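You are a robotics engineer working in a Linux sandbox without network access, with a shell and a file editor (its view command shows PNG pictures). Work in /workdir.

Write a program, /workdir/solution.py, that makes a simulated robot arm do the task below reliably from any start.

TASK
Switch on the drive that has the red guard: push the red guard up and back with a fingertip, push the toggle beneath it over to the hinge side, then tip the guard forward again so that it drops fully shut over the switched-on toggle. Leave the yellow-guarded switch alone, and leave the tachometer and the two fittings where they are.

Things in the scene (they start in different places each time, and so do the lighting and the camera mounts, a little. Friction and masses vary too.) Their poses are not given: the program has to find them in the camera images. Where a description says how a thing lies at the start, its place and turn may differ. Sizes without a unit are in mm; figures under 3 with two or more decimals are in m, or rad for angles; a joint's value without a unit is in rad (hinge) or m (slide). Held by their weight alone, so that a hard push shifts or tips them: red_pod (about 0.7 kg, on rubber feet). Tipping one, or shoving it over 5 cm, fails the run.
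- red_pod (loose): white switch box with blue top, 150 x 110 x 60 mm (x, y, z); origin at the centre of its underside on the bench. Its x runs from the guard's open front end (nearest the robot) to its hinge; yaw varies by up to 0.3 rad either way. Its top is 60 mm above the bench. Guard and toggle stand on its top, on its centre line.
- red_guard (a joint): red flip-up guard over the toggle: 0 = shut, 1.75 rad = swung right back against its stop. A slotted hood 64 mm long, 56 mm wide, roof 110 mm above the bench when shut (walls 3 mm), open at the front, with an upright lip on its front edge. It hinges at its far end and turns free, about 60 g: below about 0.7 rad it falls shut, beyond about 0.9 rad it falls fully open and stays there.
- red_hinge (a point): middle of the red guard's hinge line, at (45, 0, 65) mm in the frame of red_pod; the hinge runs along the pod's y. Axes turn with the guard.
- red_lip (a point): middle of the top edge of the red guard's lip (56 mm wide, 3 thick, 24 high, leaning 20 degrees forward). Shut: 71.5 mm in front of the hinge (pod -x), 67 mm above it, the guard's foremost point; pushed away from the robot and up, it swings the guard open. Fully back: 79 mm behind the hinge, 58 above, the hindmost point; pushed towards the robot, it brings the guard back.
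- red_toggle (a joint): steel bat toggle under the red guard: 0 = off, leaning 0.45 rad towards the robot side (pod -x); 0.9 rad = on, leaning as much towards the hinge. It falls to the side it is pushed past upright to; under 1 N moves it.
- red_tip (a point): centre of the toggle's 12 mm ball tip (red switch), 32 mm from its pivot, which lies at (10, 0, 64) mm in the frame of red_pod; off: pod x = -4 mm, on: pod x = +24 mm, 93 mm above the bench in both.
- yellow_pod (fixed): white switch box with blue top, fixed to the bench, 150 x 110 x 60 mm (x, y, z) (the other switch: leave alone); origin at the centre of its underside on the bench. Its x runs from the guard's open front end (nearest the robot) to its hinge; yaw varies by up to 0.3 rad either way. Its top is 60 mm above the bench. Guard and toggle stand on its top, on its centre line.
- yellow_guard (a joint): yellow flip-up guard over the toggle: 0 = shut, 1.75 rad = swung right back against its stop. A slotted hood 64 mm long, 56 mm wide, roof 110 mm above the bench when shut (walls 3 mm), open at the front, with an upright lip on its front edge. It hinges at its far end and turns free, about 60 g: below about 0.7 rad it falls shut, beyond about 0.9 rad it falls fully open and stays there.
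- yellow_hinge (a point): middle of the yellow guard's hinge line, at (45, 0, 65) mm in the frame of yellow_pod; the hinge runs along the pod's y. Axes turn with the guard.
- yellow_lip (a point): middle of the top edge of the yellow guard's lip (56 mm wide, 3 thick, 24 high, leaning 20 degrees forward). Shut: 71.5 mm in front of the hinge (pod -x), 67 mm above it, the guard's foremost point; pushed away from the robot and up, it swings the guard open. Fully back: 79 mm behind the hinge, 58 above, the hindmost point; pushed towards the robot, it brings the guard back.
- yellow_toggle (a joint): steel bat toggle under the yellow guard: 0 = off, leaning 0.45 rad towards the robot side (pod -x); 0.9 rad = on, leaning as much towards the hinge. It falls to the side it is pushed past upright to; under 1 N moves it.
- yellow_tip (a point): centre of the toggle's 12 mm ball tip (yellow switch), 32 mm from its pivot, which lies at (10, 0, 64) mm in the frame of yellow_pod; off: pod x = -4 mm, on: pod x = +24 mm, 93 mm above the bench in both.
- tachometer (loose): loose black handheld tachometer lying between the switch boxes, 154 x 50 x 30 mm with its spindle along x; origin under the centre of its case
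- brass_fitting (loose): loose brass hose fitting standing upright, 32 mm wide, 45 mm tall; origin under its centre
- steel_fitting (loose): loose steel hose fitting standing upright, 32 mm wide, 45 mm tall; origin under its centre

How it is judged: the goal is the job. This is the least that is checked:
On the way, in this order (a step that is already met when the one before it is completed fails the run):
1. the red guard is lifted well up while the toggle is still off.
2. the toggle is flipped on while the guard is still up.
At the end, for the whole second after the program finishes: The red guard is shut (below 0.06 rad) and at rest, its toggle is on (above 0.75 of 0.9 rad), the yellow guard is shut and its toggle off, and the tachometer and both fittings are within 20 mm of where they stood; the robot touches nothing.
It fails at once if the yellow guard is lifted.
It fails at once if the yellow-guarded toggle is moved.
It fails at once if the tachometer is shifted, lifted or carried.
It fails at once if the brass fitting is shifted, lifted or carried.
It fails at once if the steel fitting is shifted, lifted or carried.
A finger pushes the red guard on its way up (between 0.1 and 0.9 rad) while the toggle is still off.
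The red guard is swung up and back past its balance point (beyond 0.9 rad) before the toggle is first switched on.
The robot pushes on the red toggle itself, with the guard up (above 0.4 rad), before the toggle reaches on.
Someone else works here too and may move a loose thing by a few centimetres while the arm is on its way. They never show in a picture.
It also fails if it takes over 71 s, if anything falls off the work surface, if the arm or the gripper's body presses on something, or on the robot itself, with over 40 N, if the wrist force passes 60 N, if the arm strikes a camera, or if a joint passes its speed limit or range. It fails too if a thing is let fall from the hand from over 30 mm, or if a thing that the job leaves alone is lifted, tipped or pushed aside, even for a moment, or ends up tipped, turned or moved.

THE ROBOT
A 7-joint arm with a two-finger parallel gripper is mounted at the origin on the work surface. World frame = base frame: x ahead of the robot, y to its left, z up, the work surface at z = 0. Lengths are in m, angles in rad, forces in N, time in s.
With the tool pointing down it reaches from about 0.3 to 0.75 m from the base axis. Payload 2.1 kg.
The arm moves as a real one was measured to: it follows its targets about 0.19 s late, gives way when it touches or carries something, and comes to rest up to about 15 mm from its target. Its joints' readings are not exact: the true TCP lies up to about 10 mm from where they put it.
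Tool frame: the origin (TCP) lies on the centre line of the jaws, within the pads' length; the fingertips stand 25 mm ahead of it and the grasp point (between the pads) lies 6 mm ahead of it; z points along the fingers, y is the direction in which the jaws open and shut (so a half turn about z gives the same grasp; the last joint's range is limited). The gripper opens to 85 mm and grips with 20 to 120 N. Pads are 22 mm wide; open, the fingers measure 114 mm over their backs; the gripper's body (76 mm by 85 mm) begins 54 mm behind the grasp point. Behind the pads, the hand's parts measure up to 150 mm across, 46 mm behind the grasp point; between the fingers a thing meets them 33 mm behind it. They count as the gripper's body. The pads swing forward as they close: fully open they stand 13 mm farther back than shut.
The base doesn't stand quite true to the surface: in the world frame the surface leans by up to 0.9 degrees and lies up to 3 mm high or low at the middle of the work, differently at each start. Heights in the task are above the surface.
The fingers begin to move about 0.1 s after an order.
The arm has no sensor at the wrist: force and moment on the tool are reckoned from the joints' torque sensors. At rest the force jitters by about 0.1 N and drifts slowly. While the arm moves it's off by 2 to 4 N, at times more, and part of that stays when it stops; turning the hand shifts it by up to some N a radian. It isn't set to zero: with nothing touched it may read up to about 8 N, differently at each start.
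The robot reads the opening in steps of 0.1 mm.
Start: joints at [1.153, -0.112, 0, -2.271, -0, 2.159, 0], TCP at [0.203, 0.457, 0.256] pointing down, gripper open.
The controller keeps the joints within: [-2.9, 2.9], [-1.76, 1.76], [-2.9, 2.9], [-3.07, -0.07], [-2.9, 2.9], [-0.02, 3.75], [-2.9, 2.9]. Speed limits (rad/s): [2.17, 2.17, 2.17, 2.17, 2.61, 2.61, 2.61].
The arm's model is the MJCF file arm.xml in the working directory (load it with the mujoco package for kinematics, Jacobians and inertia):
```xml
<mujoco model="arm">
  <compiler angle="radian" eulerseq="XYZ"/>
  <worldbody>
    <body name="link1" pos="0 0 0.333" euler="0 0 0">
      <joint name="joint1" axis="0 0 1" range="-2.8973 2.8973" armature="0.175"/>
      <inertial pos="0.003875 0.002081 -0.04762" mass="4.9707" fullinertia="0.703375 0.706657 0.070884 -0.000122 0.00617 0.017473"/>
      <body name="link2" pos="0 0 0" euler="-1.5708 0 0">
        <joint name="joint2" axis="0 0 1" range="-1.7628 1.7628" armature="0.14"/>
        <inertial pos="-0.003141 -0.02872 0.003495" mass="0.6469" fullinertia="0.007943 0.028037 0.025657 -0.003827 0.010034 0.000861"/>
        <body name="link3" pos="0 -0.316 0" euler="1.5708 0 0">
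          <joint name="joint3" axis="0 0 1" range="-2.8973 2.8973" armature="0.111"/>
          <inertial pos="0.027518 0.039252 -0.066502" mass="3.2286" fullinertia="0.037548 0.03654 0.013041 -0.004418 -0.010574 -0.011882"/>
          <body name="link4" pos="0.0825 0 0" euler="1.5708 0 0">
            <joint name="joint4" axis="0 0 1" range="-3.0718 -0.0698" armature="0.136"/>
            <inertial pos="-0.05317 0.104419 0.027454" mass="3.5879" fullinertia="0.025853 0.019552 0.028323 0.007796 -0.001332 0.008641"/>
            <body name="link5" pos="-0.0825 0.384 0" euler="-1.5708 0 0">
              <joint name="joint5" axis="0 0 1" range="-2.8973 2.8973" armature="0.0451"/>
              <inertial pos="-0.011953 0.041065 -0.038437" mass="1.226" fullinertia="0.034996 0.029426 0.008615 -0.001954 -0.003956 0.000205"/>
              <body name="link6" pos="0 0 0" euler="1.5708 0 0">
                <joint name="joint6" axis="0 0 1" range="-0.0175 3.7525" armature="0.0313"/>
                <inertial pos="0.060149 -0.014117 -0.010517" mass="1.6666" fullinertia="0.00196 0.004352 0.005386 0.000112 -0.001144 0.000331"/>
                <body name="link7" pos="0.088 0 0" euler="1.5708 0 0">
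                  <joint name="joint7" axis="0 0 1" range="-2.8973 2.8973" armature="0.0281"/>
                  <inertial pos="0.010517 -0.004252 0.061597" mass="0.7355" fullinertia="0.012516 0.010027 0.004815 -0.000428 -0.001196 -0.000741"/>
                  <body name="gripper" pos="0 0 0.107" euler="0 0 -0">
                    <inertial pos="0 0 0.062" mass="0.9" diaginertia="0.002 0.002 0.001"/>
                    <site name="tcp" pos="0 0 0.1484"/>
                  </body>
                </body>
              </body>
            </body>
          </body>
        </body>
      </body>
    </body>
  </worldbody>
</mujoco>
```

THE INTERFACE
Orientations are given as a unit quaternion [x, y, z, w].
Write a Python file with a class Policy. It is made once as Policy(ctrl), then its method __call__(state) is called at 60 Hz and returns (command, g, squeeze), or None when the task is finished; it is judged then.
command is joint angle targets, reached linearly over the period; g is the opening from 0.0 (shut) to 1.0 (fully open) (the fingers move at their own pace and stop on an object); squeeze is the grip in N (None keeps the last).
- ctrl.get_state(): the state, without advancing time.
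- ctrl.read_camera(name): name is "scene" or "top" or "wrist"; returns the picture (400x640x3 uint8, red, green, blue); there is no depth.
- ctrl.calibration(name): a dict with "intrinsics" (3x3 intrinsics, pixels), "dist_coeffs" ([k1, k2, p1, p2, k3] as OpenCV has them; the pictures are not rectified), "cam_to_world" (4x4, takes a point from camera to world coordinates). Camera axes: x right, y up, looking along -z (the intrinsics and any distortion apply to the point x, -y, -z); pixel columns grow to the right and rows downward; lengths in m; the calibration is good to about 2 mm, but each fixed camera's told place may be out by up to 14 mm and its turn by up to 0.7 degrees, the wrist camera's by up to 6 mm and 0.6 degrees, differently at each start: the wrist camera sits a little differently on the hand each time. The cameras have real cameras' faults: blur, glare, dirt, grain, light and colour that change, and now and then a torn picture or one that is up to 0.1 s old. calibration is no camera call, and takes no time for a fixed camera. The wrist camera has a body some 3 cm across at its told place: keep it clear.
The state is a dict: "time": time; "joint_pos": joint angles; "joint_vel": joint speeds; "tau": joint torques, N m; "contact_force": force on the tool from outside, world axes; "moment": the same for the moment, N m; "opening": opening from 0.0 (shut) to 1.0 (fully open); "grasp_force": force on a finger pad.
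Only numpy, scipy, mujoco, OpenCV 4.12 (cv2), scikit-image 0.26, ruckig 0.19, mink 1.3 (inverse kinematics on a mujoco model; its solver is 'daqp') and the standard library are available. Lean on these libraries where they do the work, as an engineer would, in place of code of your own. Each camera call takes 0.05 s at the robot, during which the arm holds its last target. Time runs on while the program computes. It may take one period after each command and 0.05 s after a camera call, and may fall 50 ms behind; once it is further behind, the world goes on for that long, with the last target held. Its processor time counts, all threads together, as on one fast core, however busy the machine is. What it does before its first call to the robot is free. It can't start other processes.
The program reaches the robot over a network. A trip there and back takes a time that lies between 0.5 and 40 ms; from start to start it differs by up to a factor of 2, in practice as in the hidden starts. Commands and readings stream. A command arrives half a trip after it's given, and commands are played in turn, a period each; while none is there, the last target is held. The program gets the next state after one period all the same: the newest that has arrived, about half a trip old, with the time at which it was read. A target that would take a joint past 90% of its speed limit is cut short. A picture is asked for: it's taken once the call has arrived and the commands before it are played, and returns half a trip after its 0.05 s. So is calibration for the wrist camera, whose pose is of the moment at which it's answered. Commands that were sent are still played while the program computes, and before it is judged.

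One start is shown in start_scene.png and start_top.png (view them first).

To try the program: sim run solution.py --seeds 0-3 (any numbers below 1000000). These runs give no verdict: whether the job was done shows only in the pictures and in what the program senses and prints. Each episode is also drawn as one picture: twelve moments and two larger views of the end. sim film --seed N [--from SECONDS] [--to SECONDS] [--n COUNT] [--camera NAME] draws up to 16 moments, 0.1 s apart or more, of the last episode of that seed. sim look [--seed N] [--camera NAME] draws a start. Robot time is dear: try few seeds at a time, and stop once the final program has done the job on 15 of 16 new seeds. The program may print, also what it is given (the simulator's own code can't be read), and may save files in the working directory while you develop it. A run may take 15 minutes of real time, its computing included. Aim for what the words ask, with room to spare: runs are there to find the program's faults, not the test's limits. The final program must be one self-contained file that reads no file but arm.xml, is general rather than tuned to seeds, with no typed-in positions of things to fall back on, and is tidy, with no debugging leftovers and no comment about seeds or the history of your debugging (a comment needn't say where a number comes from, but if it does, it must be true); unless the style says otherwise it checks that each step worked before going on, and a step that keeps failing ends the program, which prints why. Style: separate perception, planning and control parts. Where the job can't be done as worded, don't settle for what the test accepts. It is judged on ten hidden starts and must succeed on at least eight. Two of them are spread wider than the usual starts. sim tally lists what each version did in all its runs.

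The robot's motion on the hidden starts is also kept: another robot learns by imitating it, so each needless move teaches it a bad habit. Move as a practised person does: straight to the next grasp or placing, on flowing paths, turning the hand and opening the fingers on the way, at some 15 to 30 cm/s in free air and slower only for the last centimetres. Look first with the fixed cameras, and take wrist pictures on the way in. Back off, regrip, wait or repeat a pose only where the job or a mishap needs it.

View /workdir/start_scene.png

View /workdir/start_top.png

```bash
cd /workdir; ls -la; sim --help; sim run --help; sim look --help; sim film --help; nproc; python -V
```

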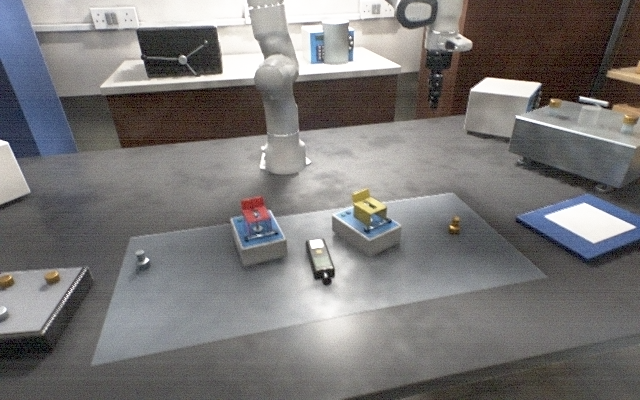

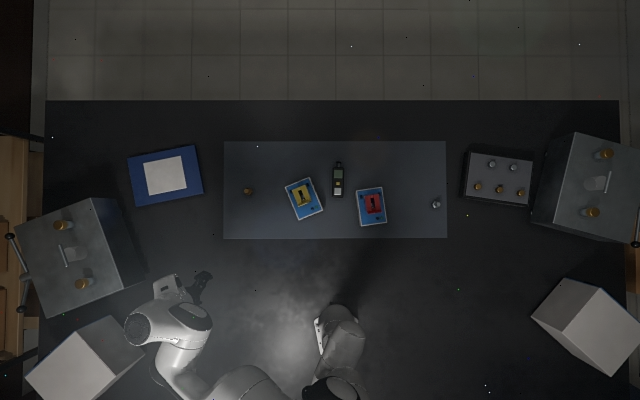

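```text
total 732
drwxr-xr-x  3 agent agent   4096 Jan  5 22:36 .
drwxr-xr-x 23 root  root    4096 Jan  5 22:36 ..
-rw-r--r--  1 agent agent   2532 Jan  1  1970 arm.xml
drwxr-xr-x  2 agent agent   4096 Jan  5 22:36 pics
-rw-r--r--  1 agent agent 460518 Jan  1  1970 start_scene.png
-rw-r--r--  1 agent agent 268988 Jan  1  1970 start_top.png
usage: sim [-h] {run,look,film,tally} ...

positional arguments:
  {run,look,film,tally}

options:
  -h, --help            show this help message and exit
usage: sim run [-h] [--seeds SEEDS] [--film] program

positional arguments:
  program

options:
  -h, --help     show this help message and exit
  --seeds SEEDS
  --film
usage: sim look [-h] [--seed SEED] [--camera CAMERA]

options:
  -h, --help       show this help message and exit
  --seed SEED
  --camera CAMERA
usage: sim film [-h] [--seed SEED] [--from START] [--to STOP] [--n N]
                [--camera CAMERA]

options:
  -h, --help       show this help message and exit
  --seed SEED
  --from START
  --to STOP
  --n N
  --camera CAMERA
4
Python 3.13.15
```

```bash
cd /workdir; sim look --seed 0 --camera wrist; sim look --seed 1; sim look --seed 2 --camera top; ls pics; python -c "
import cv2
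a=cv2.imread('start_scene.png')[170:290,210:420];b=cv2.imread('start_top.png')[140:260,230:440]
import numpy as np
cv2.imwrite('z.png',cv2.resize(np.vstack([a,b]),None,fx=5,fy=5,interpolation=cv2.INTER_CUBIC))"
```

View /workdir/z.png

```text
picture: /workdir/pics/look_1.png
picture: /workdir/pics/look_2.png
picture: /workdir/pics/look_3.png
look_1.png
look_2.png
look_3.png
```

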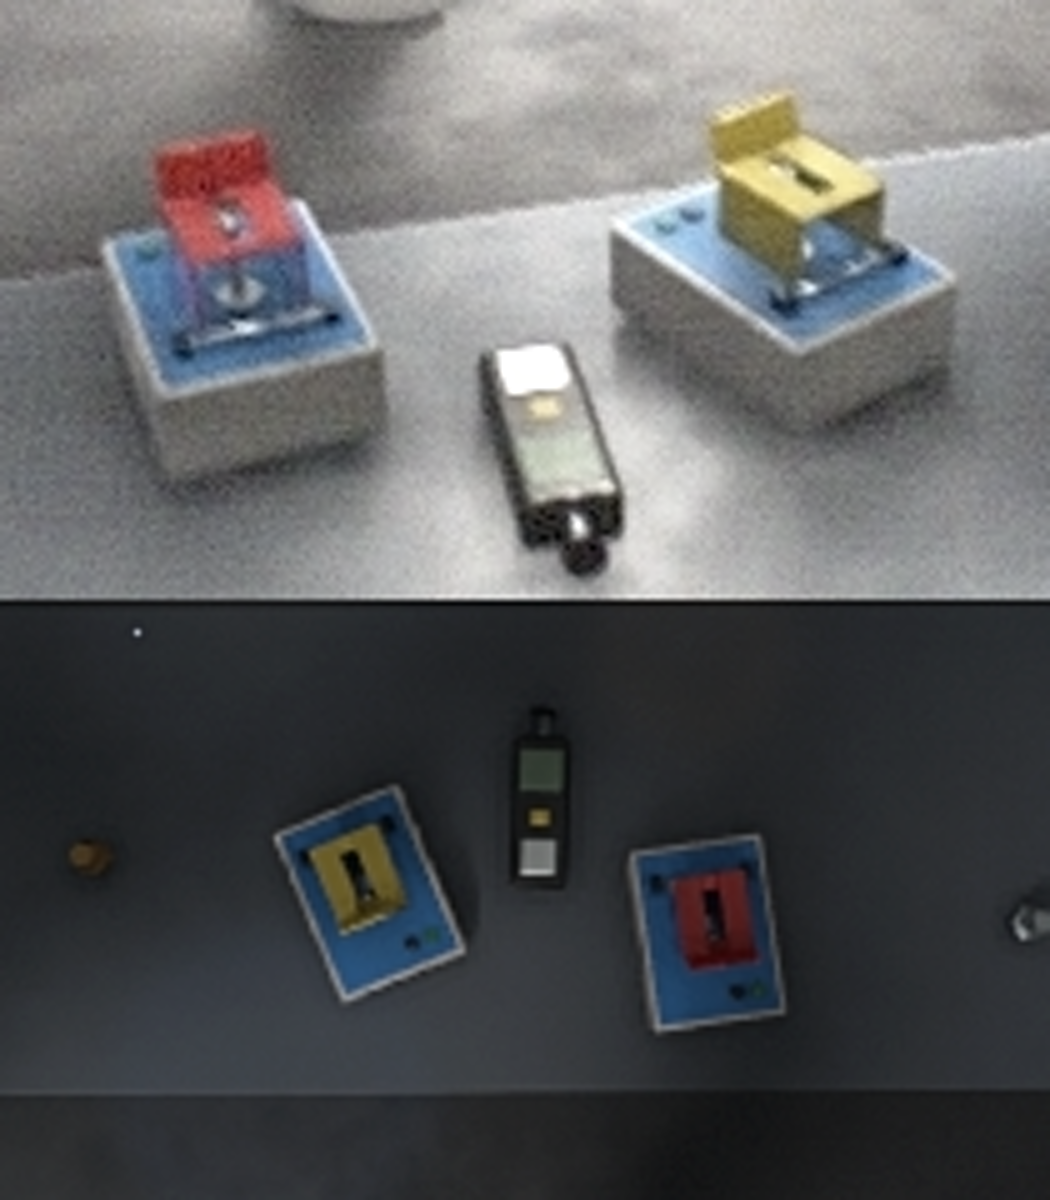

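View /workdir/pics/look_1.png

View /workdir/pics/look_2.png

View /workdir/pics/look_3.png

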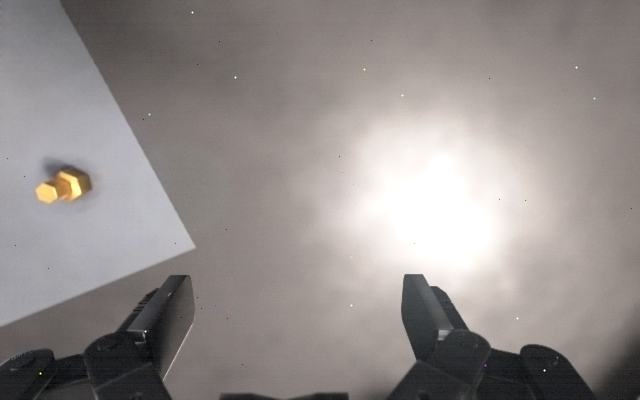

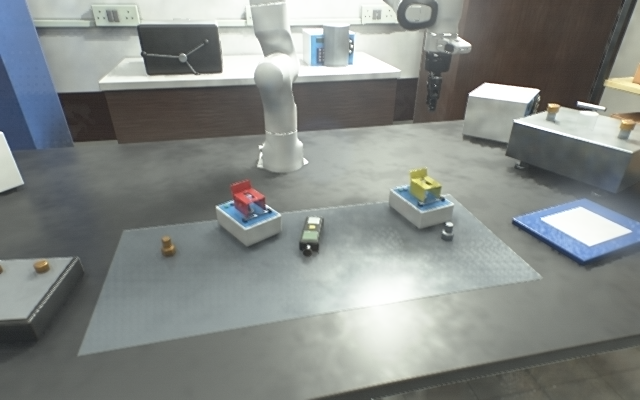

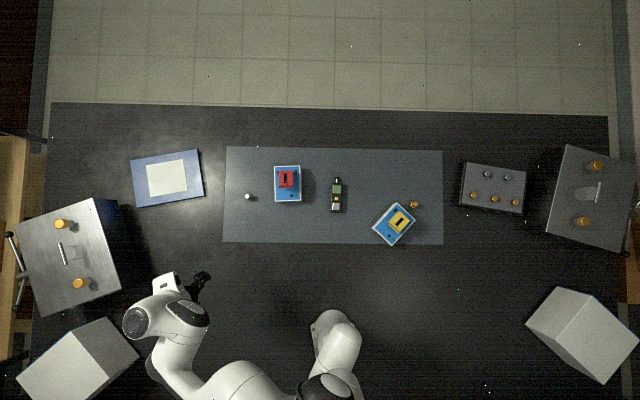

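```bash
cd /workdir; mkdir -p data; cat > probe0.py <<'E'
import numpy as np, pickle, time, os
class Policy:
    def __init__(s, ctrl): s.c=ctrl
    def __call__(s, st):
        d={'st':st}
        for n in ('scene','top','wrist'):
            d[n]=(s.c.read_camera(n), s.c.calibration(n)); print(n, s.c.get_state()['time'])
        np.set_printoptions(precision=4,suppress=True)
        print(st)
        for n in ('scene','top','wrist'): print(d[n][1])
        pickle.dump(d,open('data/start_%d.pkl'%(int(d['top'][0].sum())%100000),'wb'))
        return None
E
sim run probe0.py --seeds 0-2; ls data pics
```

```text
seed 0: ran (1.47 s)
  peaks (forces smoothed over 0.04 s; joint_speed as a share of its limit): {'wrist_N': 0.05, 'joint_speed': 0.0}
  printed:
    scene 0.0583
    top 0.1083
    wrist 0.175
    {'time': 0.0, 'joint_pos': array([ 1.153 , -0.1127, -0.0007, -2.2701, -0.    ,  2.1594,  0.    ]), 'joint_vel': array([-0.0011, -0.0006, -0.001 , -0.0003,  0.0003,  0.0014,  0.0003]), 'tau': array([  0.7429, -28.5567,   0.6495,  22.912 ,   0.8835,   1.693 ,
            -0.2099]), 'contact_force': array([ 2.8101,  3.4836, -5.7127]), 'moment': array([ 0.4377, -0.7026, -0.2147]), 'grasp_force': 0.0, 'opening': 0.9993793911007026}
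    {'intrinsics': array([[399.5,   0. , 321.1],
           [  0. , 399.5, 208.5],
           [  0. ,   0. ,   1. ]]), 'dist_coeffs': array([0.0338, 0.    , 0.    , 0.    , 0.    ]), 'cam_to_world': array([[ 0.1989, -0.5098,  0.837 ,  1.3481],
           [ 0.9799,  0.0879, -0.1793, -0.1642],
           [ 0.0178,  0.8558,  0.517 ,  0.6259],
           [ 0.    ,  0.    ,  0.    ,  1.    ]])}
    {'intrinsics': array([[289.35  ,   0.    , 334.2444],
           [  0.    , 289.35  , 202.5944],
           [  0.    ,   0.    ,   1.    ]]), 'dist_coeffs': array([0., 0., 0., 0., 0.]), 'cam_to_world': array([[-0.013 ,  0.9979, -0.0639,  0.454 ],
           [-0.9999, -0.0134, -0.0059, -0.0057],
           [-0.0068,  0.0639,  0.9979,  1.2456],
           [ 0.    ,  0.    ,  0.    ,  1.    ]])}
    {'intrinsics': array([[359.0111,   0.    , 319.5   ],
           [  0.    , 359.5222, 199.5   ],
           [  0.    ,   0.    ,   1.    ]]), 'dist_coeffs': array([-0.0606,  0.06  ,  0.    ,  0.    ,  0.    ]), 'cam_to_world': array([[-0.9137, -0.3874, -0.123 ,  0.1625],
           [ 0.4065, -0.8703, -0.2781,  0.391 ],
           [ 0.0007, -0.3041,  0.9526,  0.3733],
           [ 0.    ,  0.    ,  0.    ,  1.    ]])}
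seed 1: ran (1.48 s)
  peaks (forces smoothed over 0.04 s; joint_speed as a share of its limit): {'wrist_N': 0.07, 'joint_speed': 0.0}
  printed:
    scene 0.0583
    top 0.1167
    wrist 0.1833
    {'time': 0.0, 'joint_pos': array([ 1.153 , -0.1127, -0.0007, -2.2701,  0.    ,  2.1595, -0.    ]), 'joint_vel': array([-0.0009,  0.0004,  0.001 ,  0.0009,  0.0005,  0.0006,  0.0006]), 'tau': array([  0.9444, -26.39  ,   0.8981,  24.2391,   0.5537,   3.2049,
            -0.2448]), 'contact_force': array([-0.011, -4.688, -1.51 ]), 'moment': array([-0.2196,  0.0711, -0.2429]), 'grasp_force': 0.0, 'opening': 0.9993793911007026}
    {'intrinsics': array([[399.5,   0. , 321.1],
           [  0. , 399.5, 208.5],
           [  0. ,   0. ,   1. ]]), 'dist_coeffs': array([0.0338, 0.    , 0.    , 0.    , 0.    ]), 'cam_to_world': array([[ 0.2261, -0.4746,  0.8507,  1.3613],
           [ 0.9741,  0.1026, -0.2017, -0.1775],
           [ 0.0084,  0.8742,  0.4855,  0.5684],
           [ 0.    ,  0.    ,  0.    ,  1.    ]])}
    {'intrinsics': array([[289.35  ,   0.    , 334.2444],
           [  0.    , 289.35  , 202.5944],
           [  0.    ,   0.    ,   1.    ]]), 'dist_coeffs': array([0., 0., 0., 0., 0.]), 'cam_to_world': array([[-0.02  ,  0.9978, -0.0624,  0.4419],
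           [-0.9998, -0.0203, -0.0051,  0.0193],
           [-0.0064,  0.0623,  0.998 ,  1.2586],
           [ 0.    ,  0.    ,  0.    ,  1.    ]])}
    {'intrinsics': array([[359.0111,   0.    , 319.5   ],
           [  0.    , 359.5222, 199.5   ],
           [  0.    ,   0.    ,   1.    ]]), 'dist_coeffs': array([-0.0606,  0.06  ,  0.    ,  0.    ,  0.    ]), 'cam_to_world': array([[-0.9137, -0.3874, -0.123 ,  0.1626],
           [ 0.4065, -0.8703, -0.2781,  0.391 ],
           [ 0.0007, -0.3041,  0.9526,  0.3733],
           [ 0.    ,  0.    ,  0.    ,  1.    ]])}
seed 2: ran (1.47 s)
  peaks (forces smoothed over 0.04 s; joint_speed as a share of its limit): {'wrist_N': 0.06, 'joint_speed': 0.0}
  printed:
    scene 0.0583
    top 0.1083
    wrist 0.175
    {'time': 0.0, 'joint_pos': array([ 1.153 , -0.1127, -0.0007, -2.2701, -0.    ,  2.1595,  0.    ]), 'joint_vel': array([ 0.0006,  0.0002,  0.0007, -0.0001,  0.001 ,  0.0002,  0.    ]), 'tau': array([  0.0903, -28.6743,   0.0652,  24.5731,   0.2131,   2.8181,
            -0.0852]), 'contact_force': array([-0.2272, -0.6625, -5.2663]), 'moment': array([ 0.2149,  0.3522, -0.0556]), 'grasp_force': 0.0, 'opening': 0.9993793911007026}
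    {'intrinsics': array([[399.5,   0. , 321.1],
           [  0. , 399.5, 208.5],
           [  0. ,   0. ,   1. ]]), 'dist_coeffs': array([0.0338, 0.    , 0.    , 0.    , 0.    ]), 'cam_to_world': array([[ 0.1865, -0.5063,  0.8419,  1.3631],
           [ 0.9825,  0.0991, -0.158 , -0.1526],
           [-0.0034,  0.8566,  0.5159,  0.6027],
           [ 0.    ,  0.    ,  0.    ,  1.    ]])}
    {'intrinsics': array([[289.35  ,   0.    , 334.2444],
           [  0.    , 289.35  , 202.5944],
           [  0.    ,   0.    ,   1.    ]]), 'dist_coeffs': array([0., 0., 0., 0., 0.]), 'cam_to_world': array([[ 0.0133,  0.997 , -0.0763,  0.4414],
           [-0.9998,  0.0142,  0.0123,  0.0182],
           [ 0.0133,  0.0761,  0.997 ,  1.2713],
           [ 0.    ,  0.    ,  0.    ,  1.    ]])}
    {'intrinsics': array([[359.0111,   0.    , 319.5   ],
           [  0.    , 359.5222, 199.5   ],
           [  0.    ,   0.    ,   1.    ]]), 'dist_coeffs': array([-0.0606,  0.06  ,  0.    ,  0.    ,  0.    ]), 'cam_to_world': array([[-0.9137, -0.3874, -0.123 ,  0.1626],
           [ 0.4065, -0.8703, -0.2781,  0.391 ],
           [ 0.0007, -0.3041,  0.9526,  0.3733],
           [ 0.    ,  0.    ,  0.    ,  1.    ]])}
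3 run
data:
start_13040.pkl
start_27955.pkl
start_89246.pkl

pics:
look_1.png
look_2.png
look_3.png
```

```bash
cd /workdir; cat > k.py <<'E'
import mujoco, numpy as np, pickle, glob, cv2
np.set_printoptions(precision=4,suppress=True,linewidth=150)
m=mujoco.MjModel.from_xml_path('arm.xml'); d=mujoco.MjData(m)
def fk(q):
    d.qpos[:]=q; mujoco.mj_kinematics(m,d); T=np.eye(4); T[:3,:3]=d.site_xmat[0].reshape(3,3); T[:3,3]=d.site_xpos[0]; return T
E
python -c "
from k import *
ims=[]
for f in sorted(glob.glob('data/start*')):
    D=pickle.load(open(f,'rb')); T=fk(D['st']['joint_pos']); print(T); print(np.linalg.inv(T)@D['wrist'][1]['cam_to_world']); ims.append(D['wrist'][0][230:,:,::-1])
cv2.imwrite('z.png',cv2.resize(np.vstack(ims),None,fx=2,fy=2))
"
```

View /workdir/z.png

```text
[[ 0.4064  0.9137  0.0008  0.2033]
 [ 0.9137 -0.4064  0.0019  0.4573]
 [ 0.0021 -0.0001 -1.      0.2572]
 [ 0.      0.      0.      1.    ]]
[[ 0.0001 -0.9532 -0.3022 -0.0769]
 [-1.     -0.0003  0.0005 -0.0104]
 [-0.0006  0.3022 -0.9532 -0.1162]
 [ 0.      0.      0.      1.    ]]
[[ 0.4063  0.9137  0.0008  0.2033]
 [ 0.9137 -0.4063  0.0019  0.4573]
 [ 0.0021 -0.0001 -1.      0.2572]
 [ 0.      0.      0.      1.    ]]
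[[ 0.0002 -0.9533 -0.3022 -0.0769]
 [-1.     -0.0003  0.0005 -0.0103]
 [-0.0006  0.3022 -0.9533 -0.1162]
 [ 0.      0.      0.      1.    ]]
[[ 0.4064  0.9137  0.0008  0.2034]
 [ 0.9137 -0.4064  0.0019  0.4573]
 [ 0.0021 -0.0001 -1.      0.2572]
 [ 0.      0.      0.      1.    ]]
[[ 0.0001 -0.9532 -0.3022 -0.0769]
 [-1.     -0.0003  0.0005 -0.0104]
 [-0.0006  0.3022 -0.9532 -0.1162]
 [ 0.      0.      0.      1.    ]]
```

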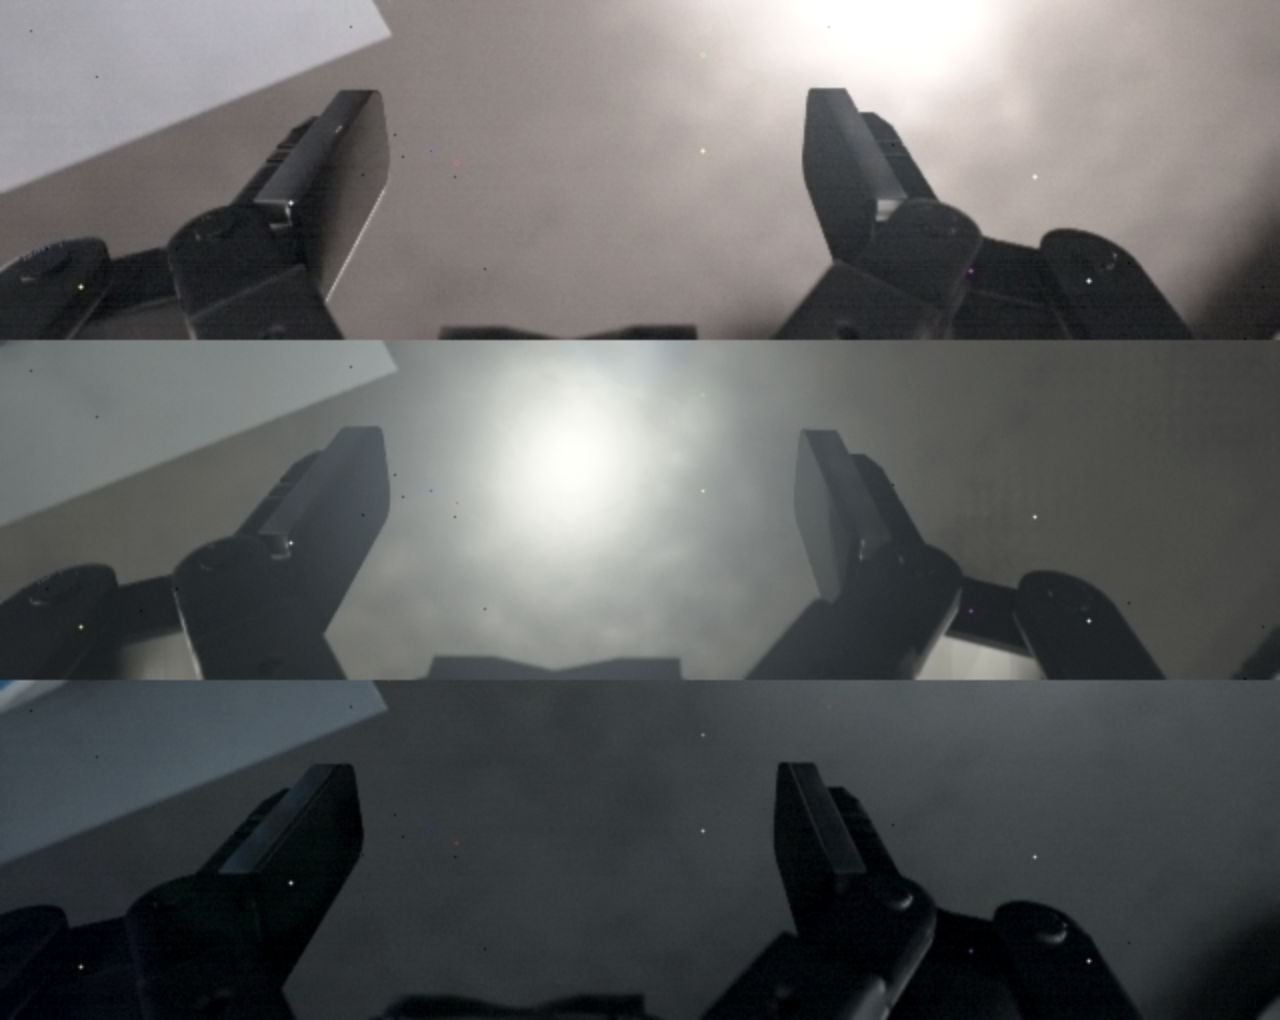

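```bash
cd /workdir; cat > probe1.py <<'E'
import numpy as np, pickle, cv2, mujoco
from scipy.spatial.transform import Rotation as Rot
m=mujoco.MjModel.from_xml_path('arm.xml'); d=mujoco.MjData(m)
def fk(q):
    d.qpos[:]=q; mujoco.mj_kinematics(m,d); mujoco.mj_comPos(m,d); return d.site_xpos[0].copy(), d.site_xmat[0].reshape(3,3).copy()
def ik(q,p,yaw):
    R=Rot.from_euler('xz',[np.pi,yaw]).as_matrix(); q=q.copy()
    for _ in range(3):
        a,B=fk(q); J=np.zeros((6,7)); mujoco.mj_jacSite(m,d,J[:3],J[3:],0)
        e=np.r_[p-a,Rot.from_matrix(R@B.T).as_rotvec(),-q[2]]
        q+=np.linalg.solve(np.vstack([J,np.eye(7)[2]]),e)
    return q
def plane(c,uv,z):
    n=cv2.undistortPoints(np.float64(uv).reshape(-1,1,2),c['intrinsics'],c['dist_coeffs'])[:,0]
    T=c['cam_to_world']; r=np.c_[n[:,0],-n[:,1],-np.ones(len(n))]@T[:3,:3].T
    return T[:3,3]+r*((z-T[2,3])/r[:,2:])
def find(im,c):
    f=cv2.GaussianBlur(im.astype(np.float32),(0,0),1); s=f.sum(2)+20
    red=cv2.blur((f[...,0]-f[...,1])/s,(9,9)); blue=(f[...,2]-f[...,0])/s
    sc=np.maximum(red,0)*cv2.blur((blue>.15).astype(np.float32),(31,31)); v,u=np.unravel_index(sc.argmax(),sc.shape)
    vv,uu=np.nonzero(blue>.17); k=np.hypot(vv-v,uu-u)<32
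    P=plane(c,np.c_[uu[k],vv[k]],.06); (x,y),wh,a=cv2.minAreaRect(np.float32(P[:,:2]*1000))
    if wh[0]<wh[1]: a+=90
    return x/1e3,y/1e3,np.radians((a+90)%180-90)
class Policy:
    def __init__(s, ctrl): s.c=ctrl; s.g=s.run()
    def __call__(s, st): s.st=st; return next(s.g,None)
    def run(s):
        D={'log':[],'pics':[]}
        for n in ('scene','top','wrist'): D[n]=(s.c.read_camera(n), s.c.calibration(n))
        D['st']=s.st
        x,y,yaw=find(*D['top']); print(x,y,yaw); D['pod']=(x,y,yaw)
        q=s.st['joint_pos'].copy(); p,R=fk(q); cur=np.r_[p,np.arctan2(R[1,0],R[0,0])]
        for px,py,pz,T in [(-.03,.12,.23,2.6),(-.03,0,.21,1),(-.06,0,.165,.8),(-.075,0,.125,.8),(-.07,0,.18,.8),(.03,0,.18,1.2),(.14,0,.17,1.),(.12,0,.17,1.5),(0,0,.22,1)]:
            tg=np.array([x+px*np.cos(yaw)-py*np.sin(yaw),y+px*np.sin(yaw)+py*np.cos(yaw),pz+.025,yaw])
            for i in range(int((T+.7)*60)):
                u=min(1,i/60/T); w=cur+(tg-cur)*u**3*(10-15*u+6*u*u); q=ik(q,w[:3],w[3])
                D['log'].append((s.st,q)); yield q,0.,20
            cur=tg; D['pics'].append((s.c.read_camera('wrist'),s.c.calibration('wrist'),s.c.get_state()))
            yield q,0.,20
        pickle.dump(D,open('data/fly_%d.pkl'%(int(D['top'][0].sum())%100000),'wb'))
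E
python -c "
from probe1 import *
import glob
for f in sorted(glob.glob('data/start*')): print(f,find(*pickle.load(open(f,'rb'))['top']))" && sim run probe1.py --seeds 1-2; python -c "
from k import *
for j,f in enumerate(sorted(glob.glob('data/fly*'))):
    D=pickle.load(open(f,'rb')); I=[p[0][...,::-1] for p in D['pics']]
    cv2.imwrite('z%d.png'%j,np.vstack([np.hstack(I[i:i+3]) for i in (0,3,6)]))"
```

View /workdir/z0.png

View /workdir/z1.png

```text
data/start_13040.pkl (0.5450679321289063, 0.1975727844238281, np.float64(1.566201042333965))
data/start_27955.pkl (0.6147509765625, 0.20202947998046875, np.float64(0.06248792495848247))
data/start_89246.pkl (0.41119778442382815, -0.13313131713867188, np.float64(0.4829697897451318))
seed 1: ran (19.32 s)
  peaks (forces smoothed over 0.04 s; joint_speed as a share of its limit): {'wrist_N': 1.22, 'joint_speed': 0.5}
  printed:
    0.41119778442382815 -0.13313131713867188 0.4829697897451318
seed 2: ran (19.23 s)
  peaks (forces smoothed over 0.04 s; joint_speed as a share of its limit): {'wrist_N': 1.3, 'joint_speed': 0.57}
  printed:
    0.6147509765625 0.20202947998046875 0.06248792495848247
seed 1 drawn, picture: /workdir/pics/film_5_1.png
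seed 2 drawn, picture: /workdir/pics/film_5_2.png
2 run
```

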